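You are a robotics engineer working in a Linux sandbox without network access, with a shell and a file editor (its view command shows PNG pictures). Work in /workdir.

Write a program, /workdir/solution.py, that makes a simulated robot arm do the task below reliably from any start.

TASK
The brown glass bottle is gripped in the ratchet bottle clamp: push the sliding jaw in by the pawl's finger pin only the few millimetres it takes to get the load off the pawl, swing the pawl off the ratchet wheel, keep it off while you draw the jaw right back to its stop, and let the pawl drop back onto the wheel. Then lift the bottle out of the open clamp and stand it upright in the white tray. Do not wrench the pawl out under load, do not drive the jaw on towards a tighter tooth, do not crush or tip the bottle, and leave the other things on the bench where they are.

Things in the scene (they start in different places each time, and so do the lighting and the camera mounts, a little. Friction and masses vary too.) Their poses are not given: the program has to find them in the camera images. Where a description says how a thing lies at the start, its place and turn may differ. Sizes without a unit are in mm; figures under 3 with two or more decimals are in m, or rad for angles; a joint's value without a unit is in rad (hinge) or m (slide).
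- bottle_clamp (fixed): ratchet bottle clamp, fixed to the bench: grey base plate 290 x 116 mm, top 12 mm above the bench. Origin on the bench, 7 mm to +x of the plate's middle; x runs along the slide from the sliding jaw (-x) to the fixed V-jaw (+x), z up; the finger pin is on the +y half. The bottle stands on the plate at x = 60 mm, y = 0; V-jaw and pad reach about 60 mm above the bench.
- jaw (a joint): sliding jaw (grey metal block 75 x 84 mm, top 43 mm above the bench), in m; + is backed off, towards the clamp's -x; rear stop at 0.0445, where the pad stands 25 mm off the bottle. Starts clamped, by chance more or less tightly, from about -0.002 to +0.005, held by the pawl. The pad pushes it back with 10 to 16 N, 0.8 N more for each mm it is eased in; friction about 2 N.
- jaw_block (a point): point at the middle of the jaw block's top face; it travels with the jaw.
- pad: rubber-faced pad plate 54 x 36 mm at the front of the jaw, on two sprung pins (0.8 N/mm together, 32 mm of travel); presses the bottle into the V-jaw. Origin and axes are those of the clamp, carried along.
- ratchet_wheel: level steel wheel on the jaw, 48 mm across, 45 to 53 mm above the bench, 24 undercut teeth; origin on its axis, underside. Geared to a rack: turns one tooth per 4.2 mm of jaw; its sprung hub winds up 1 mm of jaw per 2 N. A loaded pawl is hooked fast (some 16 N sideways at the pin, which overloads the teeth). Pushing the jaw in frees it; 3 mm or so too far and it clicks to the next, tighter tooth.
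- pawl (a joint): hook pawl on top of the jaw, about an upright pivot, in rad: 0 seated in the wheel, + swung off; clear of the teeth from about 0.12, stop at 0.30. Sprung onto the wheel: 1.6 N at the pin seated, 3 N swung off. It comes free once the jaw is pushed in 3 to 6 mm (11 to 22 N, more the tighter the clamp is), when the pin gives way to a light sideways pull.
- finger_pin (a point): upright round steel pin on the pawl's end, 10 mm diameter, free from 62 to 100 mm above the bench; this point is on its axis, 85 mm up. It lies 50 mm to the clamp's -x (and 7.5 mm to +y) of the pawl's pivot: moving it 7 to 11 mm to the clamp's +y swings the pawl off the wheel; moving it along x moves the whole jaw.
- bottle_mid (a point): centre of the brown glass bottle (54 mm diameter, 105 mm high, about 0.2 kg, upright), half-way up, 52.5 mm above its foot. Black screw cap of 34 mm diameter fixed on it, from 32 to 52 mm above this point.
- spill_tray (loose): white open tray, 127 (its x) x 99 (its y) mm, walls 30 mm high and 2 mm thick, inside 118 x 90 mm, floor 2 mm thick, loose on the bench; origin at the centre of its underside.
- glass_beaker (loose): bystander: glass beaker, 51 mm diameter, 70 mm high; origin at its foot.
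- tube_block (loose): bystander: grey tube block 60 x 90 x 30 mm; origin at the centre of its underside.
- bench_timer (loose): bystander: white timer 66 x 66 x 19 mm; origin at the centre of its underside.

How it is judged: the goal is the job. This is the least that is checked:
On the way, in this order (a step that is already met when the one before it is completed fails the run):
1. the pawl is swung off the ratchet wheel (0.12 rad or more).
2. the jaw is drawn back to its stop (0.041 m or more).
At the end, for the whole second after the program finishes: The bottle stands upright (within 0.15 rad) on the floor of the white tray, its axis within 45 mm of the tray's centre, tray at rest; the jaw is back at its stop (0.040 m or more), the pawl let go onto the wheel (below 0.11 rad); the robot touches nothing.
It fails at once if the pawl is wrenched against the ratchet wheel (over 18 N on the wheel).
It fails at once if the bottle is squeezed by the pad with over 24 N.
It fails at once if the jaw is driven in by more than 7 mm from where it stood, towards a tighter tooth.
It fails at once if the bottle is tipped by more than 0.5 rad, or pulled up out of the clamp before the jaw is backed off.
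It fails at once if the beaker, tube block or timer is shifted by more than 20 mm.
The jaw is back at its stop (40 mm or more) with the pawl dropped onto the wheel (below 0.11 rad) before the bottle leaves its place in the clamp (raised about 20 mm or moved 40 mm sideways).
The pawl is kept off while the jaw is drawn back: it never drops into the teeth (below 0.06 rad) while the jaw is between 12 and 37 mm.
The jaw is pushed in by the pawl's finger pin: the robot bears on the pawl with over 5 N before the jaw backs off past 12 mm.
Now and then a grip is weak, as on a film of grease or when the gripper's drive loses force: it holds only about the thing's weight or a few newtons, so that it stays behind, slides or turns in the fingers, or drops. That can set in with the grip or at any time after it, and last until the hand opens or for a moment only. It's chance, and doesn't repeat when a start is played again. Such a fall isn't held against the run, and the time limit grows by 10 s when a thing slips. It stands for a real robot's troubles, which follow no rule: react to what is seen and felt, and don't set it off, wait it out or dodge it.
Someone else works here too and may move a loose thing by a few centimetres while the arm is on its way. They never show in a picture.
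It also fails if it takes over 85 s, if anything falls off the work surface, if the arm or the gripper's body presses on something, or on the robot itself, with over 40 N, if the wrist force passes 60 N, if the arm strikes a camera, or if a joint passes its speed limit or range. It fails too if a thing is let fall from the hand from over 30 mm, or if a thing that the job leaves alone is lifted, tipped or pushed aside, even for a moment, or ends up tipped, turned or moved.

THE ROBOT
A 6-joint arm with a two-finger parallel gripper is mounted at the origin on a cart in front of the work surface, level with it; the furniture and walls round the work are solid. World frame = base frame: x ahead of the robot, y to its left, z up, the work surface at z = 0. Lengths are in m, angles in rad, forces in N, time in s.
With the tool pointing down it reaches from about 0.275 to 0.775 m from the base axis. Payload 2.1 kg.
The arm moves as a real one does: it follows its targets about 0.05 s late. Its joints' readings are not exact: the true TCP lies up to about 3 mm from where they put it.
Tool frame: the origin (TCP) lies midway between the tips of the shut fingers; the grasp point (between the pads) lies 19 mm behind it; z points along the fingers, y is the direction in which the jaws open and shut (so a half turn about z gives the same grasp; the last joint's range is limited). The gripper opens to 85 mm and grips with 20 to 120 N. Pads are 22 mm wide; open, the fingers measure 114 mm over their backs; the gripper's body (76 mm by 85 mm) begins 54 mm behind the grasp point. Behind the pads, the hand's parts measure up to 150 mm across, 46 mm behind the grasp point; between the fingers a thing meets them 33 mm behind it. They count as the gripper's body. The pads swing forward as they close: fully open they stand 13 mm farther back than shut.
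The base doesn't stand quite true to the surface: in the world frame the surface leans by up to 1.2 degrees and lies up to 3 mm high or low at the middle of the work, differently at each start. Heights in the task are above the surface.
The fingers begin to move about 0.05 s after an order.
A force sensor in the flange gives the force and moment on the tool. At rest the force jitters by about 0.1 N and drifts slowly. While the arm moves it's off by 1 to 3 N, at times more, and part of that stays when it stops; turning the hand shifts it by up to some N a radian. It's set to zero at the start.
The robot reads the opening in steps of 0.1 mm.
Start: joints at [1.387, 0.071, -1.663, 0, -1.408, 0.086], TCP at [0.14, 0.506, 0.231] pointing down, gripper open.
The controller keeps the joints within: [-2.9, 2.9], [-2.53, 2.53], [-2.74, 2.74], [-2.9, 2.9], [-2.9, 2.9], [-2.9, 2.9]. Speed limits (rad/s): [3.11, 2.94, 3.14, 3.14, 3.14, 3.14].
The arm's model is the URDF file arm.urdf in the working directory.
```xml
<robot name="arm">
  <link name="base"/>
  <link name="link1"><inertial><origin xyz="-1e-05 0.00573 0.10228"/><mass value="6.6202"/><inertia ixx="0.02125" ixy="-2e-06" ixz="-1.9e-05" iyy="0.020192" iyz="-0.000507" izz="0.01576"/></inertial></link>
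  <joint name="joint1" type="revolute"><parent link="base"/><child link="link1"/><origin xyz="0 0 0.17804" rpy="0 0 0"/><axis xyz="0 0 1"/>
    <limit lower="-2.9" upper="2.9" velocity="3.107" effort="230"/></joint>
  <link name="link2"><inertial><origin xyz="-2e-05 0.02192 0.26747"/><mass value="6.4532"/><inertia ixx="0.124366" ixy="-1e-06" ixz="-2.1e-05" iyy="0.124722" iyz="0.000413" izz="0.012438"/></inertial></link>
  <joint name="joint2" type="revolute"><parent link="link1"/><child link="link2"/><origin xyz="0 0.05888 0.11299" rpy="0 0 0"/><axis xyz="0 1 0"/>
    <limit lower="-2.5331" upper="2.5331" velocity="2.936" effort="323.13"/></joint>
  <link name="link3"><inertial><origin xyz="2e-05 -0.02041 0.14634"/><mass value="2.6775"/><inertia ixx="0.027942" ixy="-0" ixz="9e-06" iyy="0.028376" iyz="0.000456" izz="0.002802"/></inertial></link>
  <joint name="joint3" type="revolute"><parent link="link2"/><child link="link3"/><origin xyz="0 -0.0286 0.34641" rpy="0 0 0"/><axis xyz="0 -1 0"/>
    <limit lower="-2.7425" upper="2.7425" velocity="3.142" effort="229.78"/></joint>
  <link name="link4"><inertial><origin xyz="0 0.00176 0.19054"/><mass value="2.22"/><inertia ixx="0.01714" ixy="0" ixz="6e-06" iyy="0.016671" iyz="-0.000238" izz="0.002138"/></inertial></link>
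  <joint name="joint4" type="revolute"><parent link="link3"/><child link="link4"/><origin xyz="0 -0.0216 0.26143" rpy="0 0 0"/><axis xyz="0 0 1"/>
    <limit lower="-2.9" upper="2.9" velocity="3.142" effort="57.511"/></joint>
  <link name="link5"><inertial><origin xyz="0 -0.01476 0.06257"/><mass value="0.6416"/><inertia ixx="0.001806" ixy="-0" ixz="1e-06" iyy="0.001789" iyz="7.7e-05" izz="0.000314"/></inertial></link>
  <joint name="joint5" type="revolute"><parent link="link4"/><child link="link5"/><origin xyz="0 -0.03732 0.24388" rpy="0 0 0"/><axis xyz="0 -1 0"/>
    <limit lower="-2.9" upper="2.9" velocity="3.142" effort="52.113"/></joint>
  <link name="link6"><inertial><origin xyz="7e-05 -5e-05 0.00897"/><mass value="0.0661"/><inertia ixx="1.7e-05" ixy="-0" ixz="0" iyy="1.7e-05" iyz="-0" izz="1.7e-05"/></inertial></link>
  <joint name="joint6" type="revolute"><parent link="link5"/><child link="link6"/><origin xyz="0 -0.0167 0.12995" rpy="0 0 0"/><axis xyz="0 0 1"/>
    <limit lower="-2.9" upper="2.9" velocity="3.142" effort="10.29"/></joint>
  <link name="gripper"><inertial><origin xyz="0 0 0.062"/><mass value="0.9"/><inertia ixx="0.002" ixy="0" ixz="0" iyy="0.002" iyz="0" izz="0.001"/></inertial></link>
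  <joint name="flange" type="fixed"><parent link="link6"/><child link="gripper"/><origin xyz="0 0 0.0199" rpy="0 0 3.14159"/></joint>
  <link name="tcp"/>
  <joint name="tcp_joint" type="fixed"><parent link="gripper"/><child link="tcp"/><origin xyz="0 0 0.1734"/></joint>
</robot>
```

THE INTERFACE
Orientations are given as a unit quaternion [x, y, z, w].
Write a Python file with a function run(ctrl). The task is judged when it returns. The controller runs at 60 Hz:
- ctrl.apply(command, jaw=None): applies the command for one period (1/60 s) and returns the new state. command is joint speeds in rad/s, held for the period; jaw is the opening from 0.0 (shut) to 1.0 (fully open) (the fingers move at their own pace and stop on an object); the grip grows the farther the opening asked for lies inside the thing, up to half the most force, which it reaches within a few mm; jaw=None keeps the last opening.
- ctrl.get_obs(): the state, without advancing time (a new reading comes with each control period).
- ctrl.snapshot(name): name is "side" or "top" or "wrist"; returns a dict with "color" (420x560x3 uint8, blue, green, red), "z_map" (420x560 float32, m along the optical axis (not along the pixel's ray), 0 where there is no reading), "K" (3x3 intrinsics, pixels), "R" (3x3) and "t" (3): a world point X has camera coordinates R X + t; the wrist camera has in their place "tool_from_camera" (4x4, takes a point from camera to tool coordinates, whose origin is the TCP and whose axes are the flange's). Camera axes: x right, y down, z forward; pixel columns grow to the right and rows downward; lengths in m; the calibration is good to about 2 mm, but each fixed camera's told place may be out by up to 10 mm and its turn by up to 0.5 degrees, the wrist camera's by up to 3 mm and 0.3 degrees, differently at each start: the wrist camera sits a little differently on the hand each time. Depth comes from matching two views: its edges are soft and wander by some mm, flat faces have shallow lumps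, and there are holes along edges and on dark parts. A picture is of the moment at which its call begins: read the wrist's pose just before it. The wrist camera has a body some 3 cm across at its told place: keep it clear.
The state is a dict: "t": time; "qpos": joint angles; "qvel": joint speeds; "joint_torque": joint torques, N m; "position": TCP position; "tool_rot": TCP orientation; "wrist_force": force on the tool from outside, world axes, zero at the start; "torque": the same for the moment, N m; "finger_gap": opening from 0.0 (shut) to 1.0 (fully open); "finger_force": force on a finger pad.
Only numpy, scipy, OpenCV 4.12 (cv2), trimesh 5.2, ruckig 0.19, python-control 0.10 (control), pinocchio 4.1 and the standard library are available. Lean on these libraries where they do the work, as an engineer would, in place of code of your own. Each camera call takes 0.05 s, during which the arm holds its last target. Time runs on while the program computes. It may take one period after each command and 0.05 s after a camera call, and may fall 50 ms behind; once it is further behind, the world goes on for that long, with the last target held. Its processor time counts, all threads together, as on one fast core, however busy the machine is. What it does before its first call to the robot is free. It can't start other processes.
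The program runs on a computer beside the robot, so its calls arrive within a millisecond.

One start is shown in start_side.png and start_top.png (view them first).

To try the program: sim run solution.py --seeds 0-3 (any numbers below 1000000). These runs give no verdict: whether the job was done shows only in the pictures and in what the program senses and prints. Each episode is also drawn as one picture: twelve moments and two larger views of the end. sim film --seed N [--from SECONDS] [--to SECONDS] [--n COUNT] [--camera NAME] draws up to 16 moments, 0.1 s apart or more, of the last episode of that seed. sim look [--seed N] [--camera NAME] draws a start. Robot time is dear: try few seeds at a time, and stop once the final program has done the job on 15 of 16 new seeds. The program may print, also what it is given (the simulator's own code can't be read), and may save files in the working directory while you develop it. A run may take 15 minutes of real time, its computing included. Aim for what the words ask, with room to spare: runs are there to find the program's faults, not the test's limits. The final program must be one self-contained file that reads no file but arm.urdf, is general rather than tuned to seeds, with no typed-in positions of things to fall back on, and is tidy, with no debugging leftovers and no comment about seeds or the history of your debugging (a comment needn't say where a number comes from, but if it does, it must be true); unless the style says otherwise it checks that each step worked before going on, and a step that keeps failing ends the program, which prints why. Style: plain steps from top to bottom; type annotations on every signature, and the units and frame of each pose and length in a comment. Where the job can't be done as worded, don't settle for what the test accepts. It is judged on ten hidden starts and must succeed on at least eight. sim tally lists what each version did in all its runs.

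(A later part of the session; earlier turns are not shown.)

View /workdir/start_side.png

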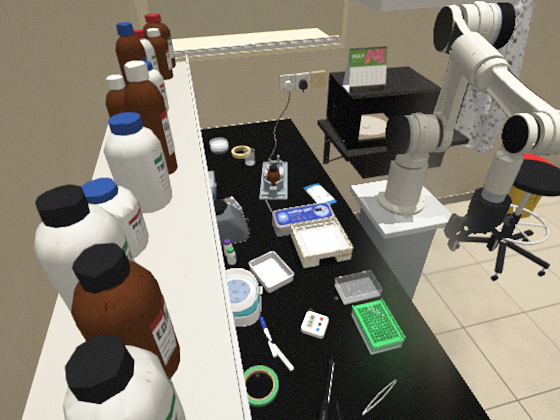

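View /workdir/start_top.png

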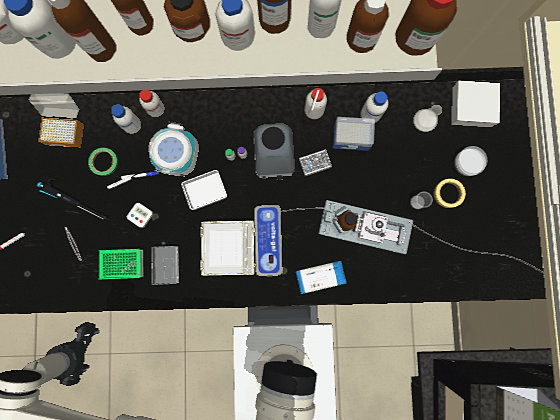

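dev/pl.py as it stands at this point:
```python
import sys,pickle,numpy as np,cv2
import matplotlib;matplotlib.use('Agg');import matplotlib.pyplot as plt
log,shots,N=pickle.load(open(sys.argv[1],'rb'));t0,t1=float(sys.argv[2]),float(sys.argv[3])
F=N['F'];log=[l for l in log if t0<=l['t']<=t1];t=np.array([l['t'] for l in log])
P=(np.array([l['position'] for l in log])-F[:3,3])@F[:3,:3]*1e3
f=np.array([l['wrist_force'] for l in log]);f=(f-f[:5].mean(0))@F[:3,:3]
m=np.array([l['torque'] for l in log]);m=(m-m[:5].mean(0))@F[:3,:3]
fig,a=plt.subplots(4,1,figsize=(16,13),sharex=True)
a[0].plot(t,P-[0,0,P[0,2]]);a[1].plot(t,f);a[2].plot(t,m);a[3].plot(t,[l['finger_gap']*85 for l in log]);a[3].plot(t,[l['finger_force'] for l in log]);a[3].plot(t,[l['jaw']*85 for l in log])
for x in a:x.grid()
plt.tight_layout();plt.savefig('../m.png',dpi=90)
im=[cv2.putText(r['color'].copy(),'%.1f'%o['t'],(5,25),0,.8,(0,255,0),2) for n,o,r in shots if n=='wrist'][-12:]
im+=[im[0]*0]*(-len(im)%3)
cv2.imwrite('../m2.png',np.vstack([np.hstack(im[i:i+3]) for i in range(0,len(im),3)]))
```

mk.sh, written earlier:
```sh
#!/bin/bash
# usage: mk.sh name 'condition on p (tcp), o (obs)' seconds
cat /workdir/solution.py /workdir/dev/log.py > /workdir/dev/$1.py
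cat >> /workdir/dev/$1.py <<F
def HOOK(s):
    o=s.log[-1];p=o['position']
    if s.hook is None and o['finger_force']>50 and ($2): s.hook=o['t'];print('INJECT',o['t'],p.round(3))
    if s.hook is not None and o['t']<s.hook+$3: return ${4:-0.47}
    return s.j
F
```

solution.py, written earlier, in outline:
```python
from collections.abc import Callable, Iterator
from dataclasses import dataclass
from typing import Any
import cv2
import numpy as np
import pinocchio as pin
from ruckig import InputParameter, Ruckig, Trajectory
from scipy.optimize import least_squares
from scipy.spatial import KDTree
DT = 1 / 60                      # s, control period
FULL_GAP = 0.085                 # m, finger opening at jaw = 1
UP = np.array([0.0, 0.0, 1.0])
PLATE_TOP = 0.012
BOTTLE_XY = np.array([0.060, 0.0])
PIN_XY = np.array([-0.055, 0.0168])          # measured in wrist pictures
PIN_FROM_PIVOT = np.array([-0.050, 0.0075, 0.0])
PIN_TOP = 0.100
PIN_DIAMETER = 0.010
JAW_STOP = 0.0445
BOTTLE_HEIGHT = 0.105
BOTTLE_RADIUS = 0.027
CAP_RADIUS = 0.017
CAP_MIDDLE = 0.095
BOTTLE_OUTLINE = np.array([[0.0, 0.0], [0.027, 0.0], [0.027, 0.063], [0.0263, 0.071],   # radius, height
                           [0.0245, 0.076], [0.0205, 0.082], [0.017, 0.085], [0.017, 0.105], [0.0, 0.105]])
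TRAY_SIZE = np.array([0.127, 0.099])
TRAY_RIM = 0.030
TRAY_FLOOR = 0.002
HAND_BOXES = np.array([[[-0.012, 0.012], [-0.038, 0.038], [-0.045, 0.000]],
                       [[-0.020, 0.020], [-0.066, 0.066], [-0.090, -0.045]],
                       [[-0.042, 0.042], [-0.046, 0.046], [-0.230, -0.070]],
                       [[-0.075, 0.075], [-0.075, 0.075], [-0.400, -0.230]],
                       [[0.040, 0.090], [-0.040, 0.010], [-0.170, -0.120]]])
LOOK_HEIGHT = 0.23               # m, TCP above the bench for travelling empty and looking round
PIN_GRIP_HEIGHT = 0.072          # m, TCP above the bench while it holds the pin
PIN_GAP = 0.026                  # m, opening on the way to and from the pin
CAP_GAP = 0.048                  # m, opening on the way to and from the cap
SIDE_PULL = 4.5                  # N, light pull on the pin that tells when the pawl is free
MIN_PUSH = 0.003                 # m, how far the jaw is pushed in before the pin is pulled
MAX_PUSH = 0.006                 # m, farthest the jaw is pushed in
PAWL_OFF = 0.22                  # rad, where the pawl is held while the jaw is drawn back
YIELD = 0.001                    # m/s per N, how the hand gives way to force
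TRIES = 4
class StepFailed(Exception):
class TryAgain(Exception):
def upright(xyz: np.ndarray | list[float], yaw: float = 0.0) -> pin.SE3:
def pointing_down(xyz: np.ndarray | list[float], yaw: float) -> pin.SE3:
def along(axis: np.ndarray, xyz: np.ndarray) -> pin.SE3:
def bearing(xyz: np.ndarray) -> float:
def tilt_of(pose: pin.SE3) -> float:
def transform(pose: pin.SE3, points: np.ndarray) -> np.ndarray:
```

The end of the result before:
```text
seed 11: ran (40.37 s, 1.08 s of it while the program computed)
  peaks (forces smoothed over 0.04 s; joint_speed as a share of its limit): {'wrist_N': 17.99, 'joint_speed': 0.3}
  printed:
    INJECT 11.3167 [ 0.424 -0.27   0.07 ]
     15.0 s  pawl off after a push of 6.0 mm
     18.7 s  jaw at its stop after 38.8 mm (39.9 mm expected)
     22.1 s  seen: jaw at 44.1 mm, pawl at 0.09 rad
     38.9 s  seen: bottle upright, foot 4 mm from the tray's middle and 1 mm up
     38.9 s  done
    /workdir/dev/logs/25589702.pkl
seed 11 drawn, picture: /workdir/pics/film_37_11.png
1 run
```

```bash
cd /workdir; dev/mk.sh i4 "o['finger_gap']<.2 and o['t']>11.3" 2.0 0.22
sim run dev/i4.py --seeds 11; sed -n '455,800p' solution.py
```

```text
seed 11: ran (51.01 s, 1.74 s of it while the program computed)
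  peaks (forces smoothed over 0.04 s; joint_speed as a share of its limit): {'wrist_N': 17.45, 'joint_speed': 0.3}
  printed:
    INJECT 11.3083 [ 0.424 -0.269  0.07 ]
     15.0 s  pawl off after a push of 6.0 mm
     18.8 s  jaw at its stop after 38.8 mm (39.3 mm expected)
     22.3 s  seen: jaw at 44.3 mm, pawl at 0.09 rad
     29.2 s  the bottle slid 4 mm in the fingers
     32.5 s  seen: bottle upright, foot 407 mm from the tray's middle and 13 mm up
     49.6 s  seen: bottle upright, foot 1 mm from the tray's middle and 2 mm up
     49.6 s  done
    /workdir/dev/logs/25746658.pkl
seed 11 drawn, picture: /workdir/pics/film_38_11.png
1 run
            self.move(half_way)
        self.move(goal, 0.45)
        self.wait(0.2)

    def held_corner(self) -> np.ndarray | None:
        """Top corner, on the camera's side, of what is between the fingers: x, z in m, tool frame."""
        points = self.look("wrist").points
        x, y, z = transform(self.pose().inverse(), points).T
        between = (np.abs(y) < 0.0025) & in_box(x, z, -0.025, 0.03, -0.04, 0.012)
        if between.sum() < 100:
            return None
        top = np.percentile(z[between], 5)
        side = between & (z > top + 0.004) & (z < top + 0.016)
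        return np.array([np.median(x[side if side.sum() > 20 else between]), top])

    def grip(self, width: float) -> None:
        """Close on a thing of a width (m), giving way so that it is not pushed about."""
        self.wait(0.1, gap=width + 0.010)
        self.zero_force()
        pose, gap = self.target(), self.gap()
        across = pose.rotation[:, 1].copy()
        while gap > width - 0.008:
            force = self.force() @ across
            pose.translation += across * np.clip(YIELD * force, -0.005, 0.005) * DT
            squeezing = self.state["finger_force"] > 10
            gap -= (0.02 if squeezing else 0.009 * np.clip(1 - abs(force) / 3, 0.2, 1)) * DT
            self.tick(pose, gap)
        for _ in range(round(0.4 / DT)):
            pose.translation += np.clip(0.6 * YIELD * self.force(), -0.005, 0.005) * DT
            self.tick(pose)
        if abs(self.gap() - width) > 0.005:
            raise TryAgain(f"the fingers closed to {self.gap() * 1000:.0f} mm, not {width * 1000:.0f} mm")


# ---------------------------------------------------------------- opening the clamp

class PinHold:
    """The hand on the finger pin, steered by the jaw's travel and the pawl's swing."""

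    def __init__(self, arm: Arm, clamp: pin.SE3) -> None:
        self.arm = arm
        self.axes = clamp.rotation.copy()                            # the clamp's, bench frame
        self.start = arm.target()                                    # tool as it gripped, bench frame
        self.seat = pin.SE3(self.axes, arm.pose().translation)       # pin as gripped, bench frame
        self.side = self.pin_side()                                  # m, as gripped
        self.push = 0.0          # m, commanded jaw travel along the clamp's +x
        self.swing = 0.0         # rad, commanded turn of the hand about the pawl's pivot
        self.rise = 0.0          # m, given way along the clamp's z
        self.slide = 0.0         # m, seen slide of the pin in the fingers along the clamp's y
        self.force = np.zeros(3)                                     # N, on the hand, clamp axes

    def step(self, push_speed: float, swing_speed: float) -> None:
        """One period at a jaw speed (m/s along the clamp's +x) and a pawl speed (rad/s, + is off)."""
        self.push += push_speed * DT
        self.swing += swing_speed * DT
        self.rise += np.clip(0.3 * YIELD * self.force[2], -0.002, 0.002) * DT
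        pivot = pin.SE3(self.axes, self.start.translation - self.axes @ PIN_FROM_PIVOT)
        self.arm.tick(pivot * upright([self.push, 0.0, self.rise], -self.swing) * pivot.inverse() * self.start)
        self.force += 0.5 * (self.axes.T @ self.arm.force() - self.force)

    def measured(self) -> tuple[float, float]:
        """The jaw's travel (m along the clamp's +x) and the pawl's swing (rad) since the grip."""
        x, y, _ = self.seat.actInv(self.arm.pose().translation) + PIN_FROM_PIVOT
        lever = np.linalg.norm(PIN_FROM_PIVOT)
        angle = np.arcsin(np.clip((y + self.slide) / lever, -1, 1))
        return x + lever * np.cos(angle), angle - np.arcsin(PIN_FROM_PIVOT[1] / lever)

    def pin_side(self) -> float:
        """Where the pin is seen between the fingers: m along the tool's x."""
        corner = self.arm.held_corner()
        if corner is None:
            raise TryAgain("the pin is not to be seen between the fingers")
        return corner[0]

    def check_slide(self, limit: float) -> None:
        """Look how far the pin has slid in the fingers; over limit (m) the hold is given up."""
        self.slide = (self.pin_side() - self.side) * (self.start.rotation[:, 0] @ self.axes[:, 1])
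        if abs(self.slide) > limit:
            raise TryAgain(f"the pin slid {abs(self.slide) * 1000:.0f} mm in the fingers")


def yaw_across(clamp: pin.SE3) -> float:
    """Tool yaw (rad, bench frame) with the fingers opening along the slide, camera outwards."""
    side = clamp.rotation[:, 1]
    return bearing(side if side @ clamp.translation > 0 else -side)


def view_clamp(arm: Arm, clamp: pin.SE3) -> tuple[np.ndarray, np.ndarray]:
    """Look down on the clamp (bench frame); returns the cap's and the pin's top (m, bench frame)."""
    for shift in (-0.02, 0.0, -0.04):                                # m along the clamp's x
        arm.move(pointing_down(clamp.act(np.array([shift, 0.005, 0.19])), yaw_across(clamp)), 0.4)
        arm.wait(0.25, gap=PIN_GAP)
        arm.bench = arm.bench * fit_bench(arm.look("wrist"))
        cloud = arm.look("wrist")
        cap = find_cap(cloud, clamp.act(np.r_[BOTTLE_XY, 0]))
        finger_pin = find_pin(cloud, clamp.act(np.r_[PIN_XY - [JAW_STOP / 2, 0], 0]))
        if cap is not None and finger_pin is not None:
            return cap, finger_pin
    raise StepFailed("the bottle's cap and the finger pin are not to be seen in the clamp")


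def clamp_from(cap: np.ndarray, finger_pin: np.ndarray) -> pin.SE3:
    """Pose (bench frame) of the clamp from the cap and the seated pin (m, bench frame)."""
    line = (cap - finger_pin)[:2]
    yaw = bearing(line) + np.arcsin(PIN_XY[1] / np.linalg.norm(line))
    return upright([*cap[:2], 0.0], yaw) * upright([*-BOTTLE_XY, 0.0])


def jaw_and_pawl(clamp: pin.SE3, finger_pin: np.ndarray) -> tuple[float, float]:
    """Jaw position (m) and pawl angle (rad) that put the pin where it is seen (m, bench frame)."""
    x, y = clamp.actInv(finger_pin)[:2] - PIN_XY
    pawl = y / -PIN_FROM_PIVOT[0]
    return upright([0.0, 0.0, 0.0], -pawl).act(PIN_FROM_PIVOT)[0] - PIN_FROM_PIVOT[0] - x, pawl


def grip_pin(arm: Arm, clamp: pin.SE3, finger_pin: np.ndarray) -> PinHold:
    """Take the pin (m, bench frame) from above, the fingers before and behind it on the slide."""
    arm.move(pointing_down([*finger_pin[:2], PIN_TOP + 0.015], yaw_across(clamp)))
    arm.zero_force()
    if not arm.move(pointing_down([*finger_pin[:2], PIN_GRIP_HEIGHT], yaw_across(clamp)), 0.06,
                    lambda: arm.force()[2] > 8):
        raise TryAgain("a finger came down on the pin")
    arm.grip(PIN_DIAMETER)
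    return PinHold(arm, clamp)


def free_pawl(hold: PinHold) -> None:
    """Push the jaw in a little, then only while the pawl holds against a light pull; swing it off."""
    for _ in range(round(2.5 / DT)):
        if hold.measured()[0] > MIN_PUSH - 0.0003:                   # the arm runs on by the rest
            break
        hold.step(0.003, np.clip(0.015 * (1.0 + hold.force[1]), -0.05, 0.05))
    wanted_pull, farthest = SIDE_PULL, 0.0                           # N, m
    for _ in range(round(10.0 / DT)):
        pushed, swung = hold.measured()
        farthest, pull = max(farthest, pushed), -hold.force[1]
        if swung > PAWL_OFF:
            hold.check_slide(0.005)
            if hold.measured()[1] > PAWL_OFF - 0.02:
                hold.arm.report(f"pawl off after a push of {farthest * 1000:.1f} mm")
                return
        drag = np.interp(pushed, [MIN_PUSH, MAX_PUSH], [1.5, SIDE_PULL - 0.3])    # N, still counts as free
        hooked = np.clip((pull - drag) / 0.7, 0, 1) if swung < 0.10 else 0.0
        room = MAX_PUSH - pushed if -hold.force[0] < 24 else 0.0     # m
        if room < 0.0003:                                            # no more push: pull a little harder
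            wanted_pull = min(wanted_pull + 2.0 * DT, SIDE_PULL + 2.5)
        hold.step(min(0.003 * hooked, 5.0 * room),
                  np.clip(0.025 * (wanted_pull - pull), -0.1, 0.03 + max(swung, 0.0)))
    raise TryAgain("the pawl did not come free")


def draw_jaw_back(hold: PinHold, travel: float) -> None:
    """Draw the jaw back until it meets its stop, about travel (m) away, the pawl held off."""
    for tick in range(round(8.0 / DT)):
        pushed, swung = hold.measured()
        left = travel + pushed                                       # m
        if hold.force[0] > 7.0 or left < -0.006:
            break
        if tick % 20 == 19 and left > 0.006:
            hold.check_slide(0.008)
        speed = min(0.004 + 0.05 * tick * DT, 0.02, max(0.004, 2.5 * (left - 0.002)))    # m/s
        hold.step(-speed, np.clip(3.0 * (PAWL_OFF - swung), -0.2, 0.2))
    if abs(left) > 0.005:
        raise TryAgain(f"the jaw came to rest {left * 1000:.0f} mm from its stop")
    hold.arm.report(f"jaw at its stop after {-pushed * 1000:.1f} mm ({travel * 1000:.1f} mm expected)")


def lower_pawl(hold: PinHold) -> None:
    """Keep the jaw lightly drawn back and swing the pawl in until the wheel carries it."""
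    for _ in range(round(3.0 / DT)):
        swung = hold.measured()[1]
        if swung < 0.02 or (swung < 0.12 and hold.force[1] > -0.5) or hold.force[1] > 2.0:
            return
        hold.step(np.clip(YIELD * (hold.force[0] - 3.5), -0.001, 0.004), -0.15 if swung > 0.12 else -0.07)


def ease_off(hold: PinHold) -> None:
    """After a failed try, press the pawl onto the wheel, then hand the pad's load back to it."""
    for _ in range(round(2.5 / DT)):
        if hold.force[1] > 2.5 or hold.measured()[1] < 0.01:
            break
        hold.step(0.0, -0.1)
    for _ in range(round(2.0 / DT)):
        hold.step(np.clip(YIELD * hold.force[0], -0.005, 0.005), np.clip(0.02 * (hold.force[1] - 2.0), -0.1, 0.1))


def open_clamp(arm: Arm, rough: pin.SE3) -> tuple[pin.SE3, pin.SE3]:
    """Open the clamp, roughly placed; returns its pose and the bottle's. All in the bench frame."""
    cap, finger_pin = view_clamp(arm, rough)
    clamp = clamp_from(cap, finger_pin)
    for _ in range(TRIES):
        hold = None
        try:
            hold = grip_pin(arm, clamp, finger_pin)
            free_pawl(hold)
            draw_jaw_back(hold, JAW_STOP - jaw_and_pawl(clamp, finger_pin)[0])
            lower_pawl(hold)
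        except TryAgain as trouble:
            arm.report(str(trouble))
            if hold is not None:
                ease_off(hold)
        arm.let_go(PIN_GAP)
        cap, finger_pin = view_clamp(arm, clamp)
        jaw, pawl = jaw_and_pawl(clamp, finger_pin)
        arm.report(f"seen: jaw at {jaw * 1000:.1f} mm, pawl at {pawl:.2f} rad")
        if jaw > JAW_STOP - 0.0035 and pawl < 0.13:                  # the pin is seen to 1 mm, 0.02 rad
            return clamp, upright(cap - BOTTLE_HEIGHT * UP)
    raise StepFailed("the clamp did not open")


# ---------------------------------------------------------------- moving the bottle

@dataclass
class Grasp:
    """A way to take the bottle by its cap and stand it up."""

    pick: pin.SE3                # tool as it grips, bench frame
    place: pin.SE3               # tool from the foot of the standing bottle, bench axes
    leans: bool                  # whether the hand leans over the standing bottle

    def over(self, place: np.ndarray, height: float) -> pin.SE3:
        """Tool pose (bench frame) with the standing bottle's foot height (m) over a place (m)."""
        return upright(place + height * UP) * self.place

    def righted(self, height: float) -> pin.SE3:
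        """Tool pose (bench frame) with the bottle standing, its foot height (m) up, above the pick."""
        return self.over(np.r_[self.pick.translation[:2], 0.0], height)

    def raised(self, height: float) -> pin.SE3:
        """Tool pose (bench frame) straight above the pick, as high as righted(height)."""
        top = max(height + self.place.translation[2], self.pick.translation[2] + 0.02)
        return pin.SE3(self.pick.rotation, np.r_[self.pick.translation[:2], top])


def cap_grasps(bottle: pin.SE3, tray: np.ndarray) -> Iterator[Grasp]:
    """Grasps, best first, for a bottle (pose) that is to go to the tray (m); bench frame.

    A standing bottle is taken along its axis. A fallen one is taken at a slant, so that the
    hand leans one way to pick it up and the other way to stand it.
    """
    tilt, axis = tilt_of(bottle), bottle.rotation[:, 2]
    if tilt < 0.3:
        on_cap = [0.0, 0.0, CAP_MIDDLE - 0.009]                      # m, bottle frame
        for yaw in bearing(bottle.translation) + np.radians([0, 30, -30, 60, -60, 90]):
            yield Grasp(bottle * pointing_down(on_cap, yaw), pointing_down(on_cap, bearing(tray)), False)
        return
    fallen = pin.SE3(pin.rpy.rpyToMatrix(0.0, tilt, bearing(axis)), bottle.translation)
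    for slant in tilt * np.array([0.5, 0.65, 0.8, 0.35, 0.95]):      # rad, hand to bottle
        for yaw in bearing(tray) + np.radians([0, 45, -45, 90, -90]):
            for camera_side in (0.0, np.pi):
                on_cap = (pin.SE3(pin.rpy.rpyToMatrix(0.0, -slant, 0.0), CAP_MIDDLE * UP)
                          * pointing_down([0.0, 0.0, -0.006], camera_side))
                yield Grasp(fallen * on_cap, upright([0.0, 0.0, 0.0], yaw) * on_cap, True)


def choose_grasp(arm: Arm, scene: Cloud, bottle: pin.SE3, tray: np.ndarray, height: float) -> Grasp:
    """The best grasp with room for the hand and within reach, the foot carried at height (m)."""
    for grasp in cap_grasps(bottle, tray):
        approach, end = grasp.pick * upright([0.0, 0.0, -0.04]), grasp.over(tray, TRAY_FLOOR)
        way = [pin.SE3(approach.rotation, np.r_[approach.translation[:2], LOOK_HEIGHT]), approach, grasp.pick,
               grasp.raised(height), grasp.righted(height), grasp.over(tray, height), end]
        if all(hand_is_clear(scene, pose) for pose in (approach, grasp.pick, end)) and arm.can_pass(way):
            return grasp
    raise StepFailed("there is no room to take the bottle where it is")


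def view_tray(arm: Arm, near: np.ndarray) -> np.ndarray:
    """Middle of the tray's underside as seen now, near where it was; both in m, bench frame."""
    for _ in range(TRIES):
        arm.wait(0.15)
        cloud = arm.look("wrist")
        level = fit_bench(cloud)
        tray = find_tray(Cloud(transform(level.inverse(), cloud.points), cloud.colours), near)
        if tray is not None:
            return level.act(tray)
    raise StepFailed("the tray is not to be seen")


def view_bottle(arm: Arm) -> pin.SE3:
    """Find the bottle after letting go of it and return its pose (bench frame) once at rest."""
    spot, before = arm.target().translation, None
    for _ in range(3 * TRIES):
        arm.hover(spot)
        cloud = arm.look("wrist").on_bench()
        seen = find_brown(cloud)
        bottle = None if seen is None else fit_bottle(cloud, seen)
        if seen is None:
            seen = find_brown(arm.look("top").on_bench())
        if bottle is not None and before is not None:
            if np.linalg.norm(bottle.act(CAP_MIDDLE * UP) - before.act(CAP_MIDDLE * UP)) < 0.003:
                return bottle
        if seen is not None and np.linalg.norm((seen - spot)[:2]) > 0.03:
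            spot = seen
        before = bottle
    raise StepFailed("the bottle is not to be seen at rest")


def grip_bottle(arm: Arm, grasp: Grasp) -> None:
    """Come in along the fingers and close them on the cap."""
    approach = grasp.pick * upright([0.0, 0.0, -0.04])
    arm.wait(DT, gap=CAP_GAP)
    arm.move(pin.SE3(approach.rotation, np.r_[approach.translation[:2], arm.target().translation[2]]))
    arm.move(approach, 0.2)
    arm.zero_force()
    if not arm.move(grasp.pick, 0.06, lambda: np.linalg.norm(arm.force()) > 8):
        raise TryAgain("the hand met something on its way to the cap")
    arm.grip(2 * CAP_RADIUS)


def carry(arm: Arm, goal: pin.SE3, speed: float, touch: float = np.inf) -> bool:
    """Take the bottle to a tool pose (bench frame) at speed (m/s); False if met by touch (N) from below."""
    def lost() -> bool:
        return arm.gap() < 2 * CAP_RADIUS - 0.006

    arrived = arm.move(goal, speed, lambda: lost() or arm.force()[2] > touch)
    if lost():
        raise TryAgain("the bottle slipped out of the fingers")
    return arrived


def cap_slide(arm: Arm, top: float) -> float:
    """How far (m) the cap's top is seen to lie beyond top (m along the tool's z); 0 if unseen."""
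    corner = arm.held_corner()
    return 0.0 if corner is None else corner[1] - top


def lift_bottle(arm: Arm, grasp: Grasp, height: float, aside: np.ndarray) -> None:
    """Lift the foot to height (m), first a little way aside (m, bench frame); put it back if it slides."""
    start, corner = arm.target(), arm.held_corner()
    if corner is None:
        raise TryAgain("the cap is not to be seen between the fingers")
    for goal in (upright(aside + 0.012 * UP) * start, upright(aside) * grasp.raised(height)):
        carry(arm, goal, 0.12)
        slide = cap_slide(arm, corner[1])
        if slide > 0.003:
            rise = min(slide + 0.008, goal.translation[2] - start.translation[2])        # m
            arm.zero_force()
            carry(arm, upright(aside + rise * UP) * start, 0.1, 5.0)
            carry(arm, upright(aside) * start, 0.015, 3.5)
            raise TryAgain(f"the bottle slid {slide * 1000:.0f} mm in the fingers")


def set_down(arm: Arm, grasp: Grasp, tray: np.ndarray, height: float) -> np.ndarray:
    """Carry the bottle at height (m) to the tray (m, bench frame); returns where the tray then is."""
    if grasp.leans:
        carry(arm, grasp.righted(height), 0.25)
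```

```bash
cd /workdir/dev; cat > a10.py <<'E'
import sys;sys.path.insert(0,'/workdir')
from solution import *
import pickle
log,shots,N=pickle.load(open(sys.argv[1],'rb'));t0,t1=map(float,sys.argv[2:4]);ims=[]
for n,o,s in shots:
  if n=='wrist' and t0<o['t']<t1:
    Q=unproject(s,pin.SE3(s['tool_from_camera'])).points;x,y,z=Q.T;b=(abs(y)<.0025)&in_box(x,z,-.025,.03,-.04,.012)
    print(o['t'],b.sum(),np.percentile(z[b],[1,5,30,50]).round(4) if b.any() else None,o['finger_force'],o['finger_gap']*85,o['position'])
    im=np.zeros((420,300,3),np.uint8);k=(abs(Q[:,1])<.0025)&(abs(Q[:,0])<.05)&(abs(Q[:,2])<.05);im[(Q[k,2]*3000+150).astype(int),(Q[k,0]*3000+150).astype(int)]=255;ims.append(np.hstack([s['color'],im]))
cv2.imwrite('../m3.png',np.vstack(ims))
E
python a10.py logs/25746658.pkl 24 30; python pl.py logs/25746658.pkl 25 30.5
```

View /workdir/m3.png

View /workdir/m.png

```text
27.5917 2373 [-0.0196 -0.0192 -0.0183 -0.0177] 59.04599443834741 32.260187353629966 [ 0.47152796 -0.16211805  0.09567097]
28.1083 2104 [-0.0153 -0.0147 -0.014  -0.0135] 59.58966314792633 31.824238875878223 [ 0.46955867 -0.17023699  0.10877957]
```

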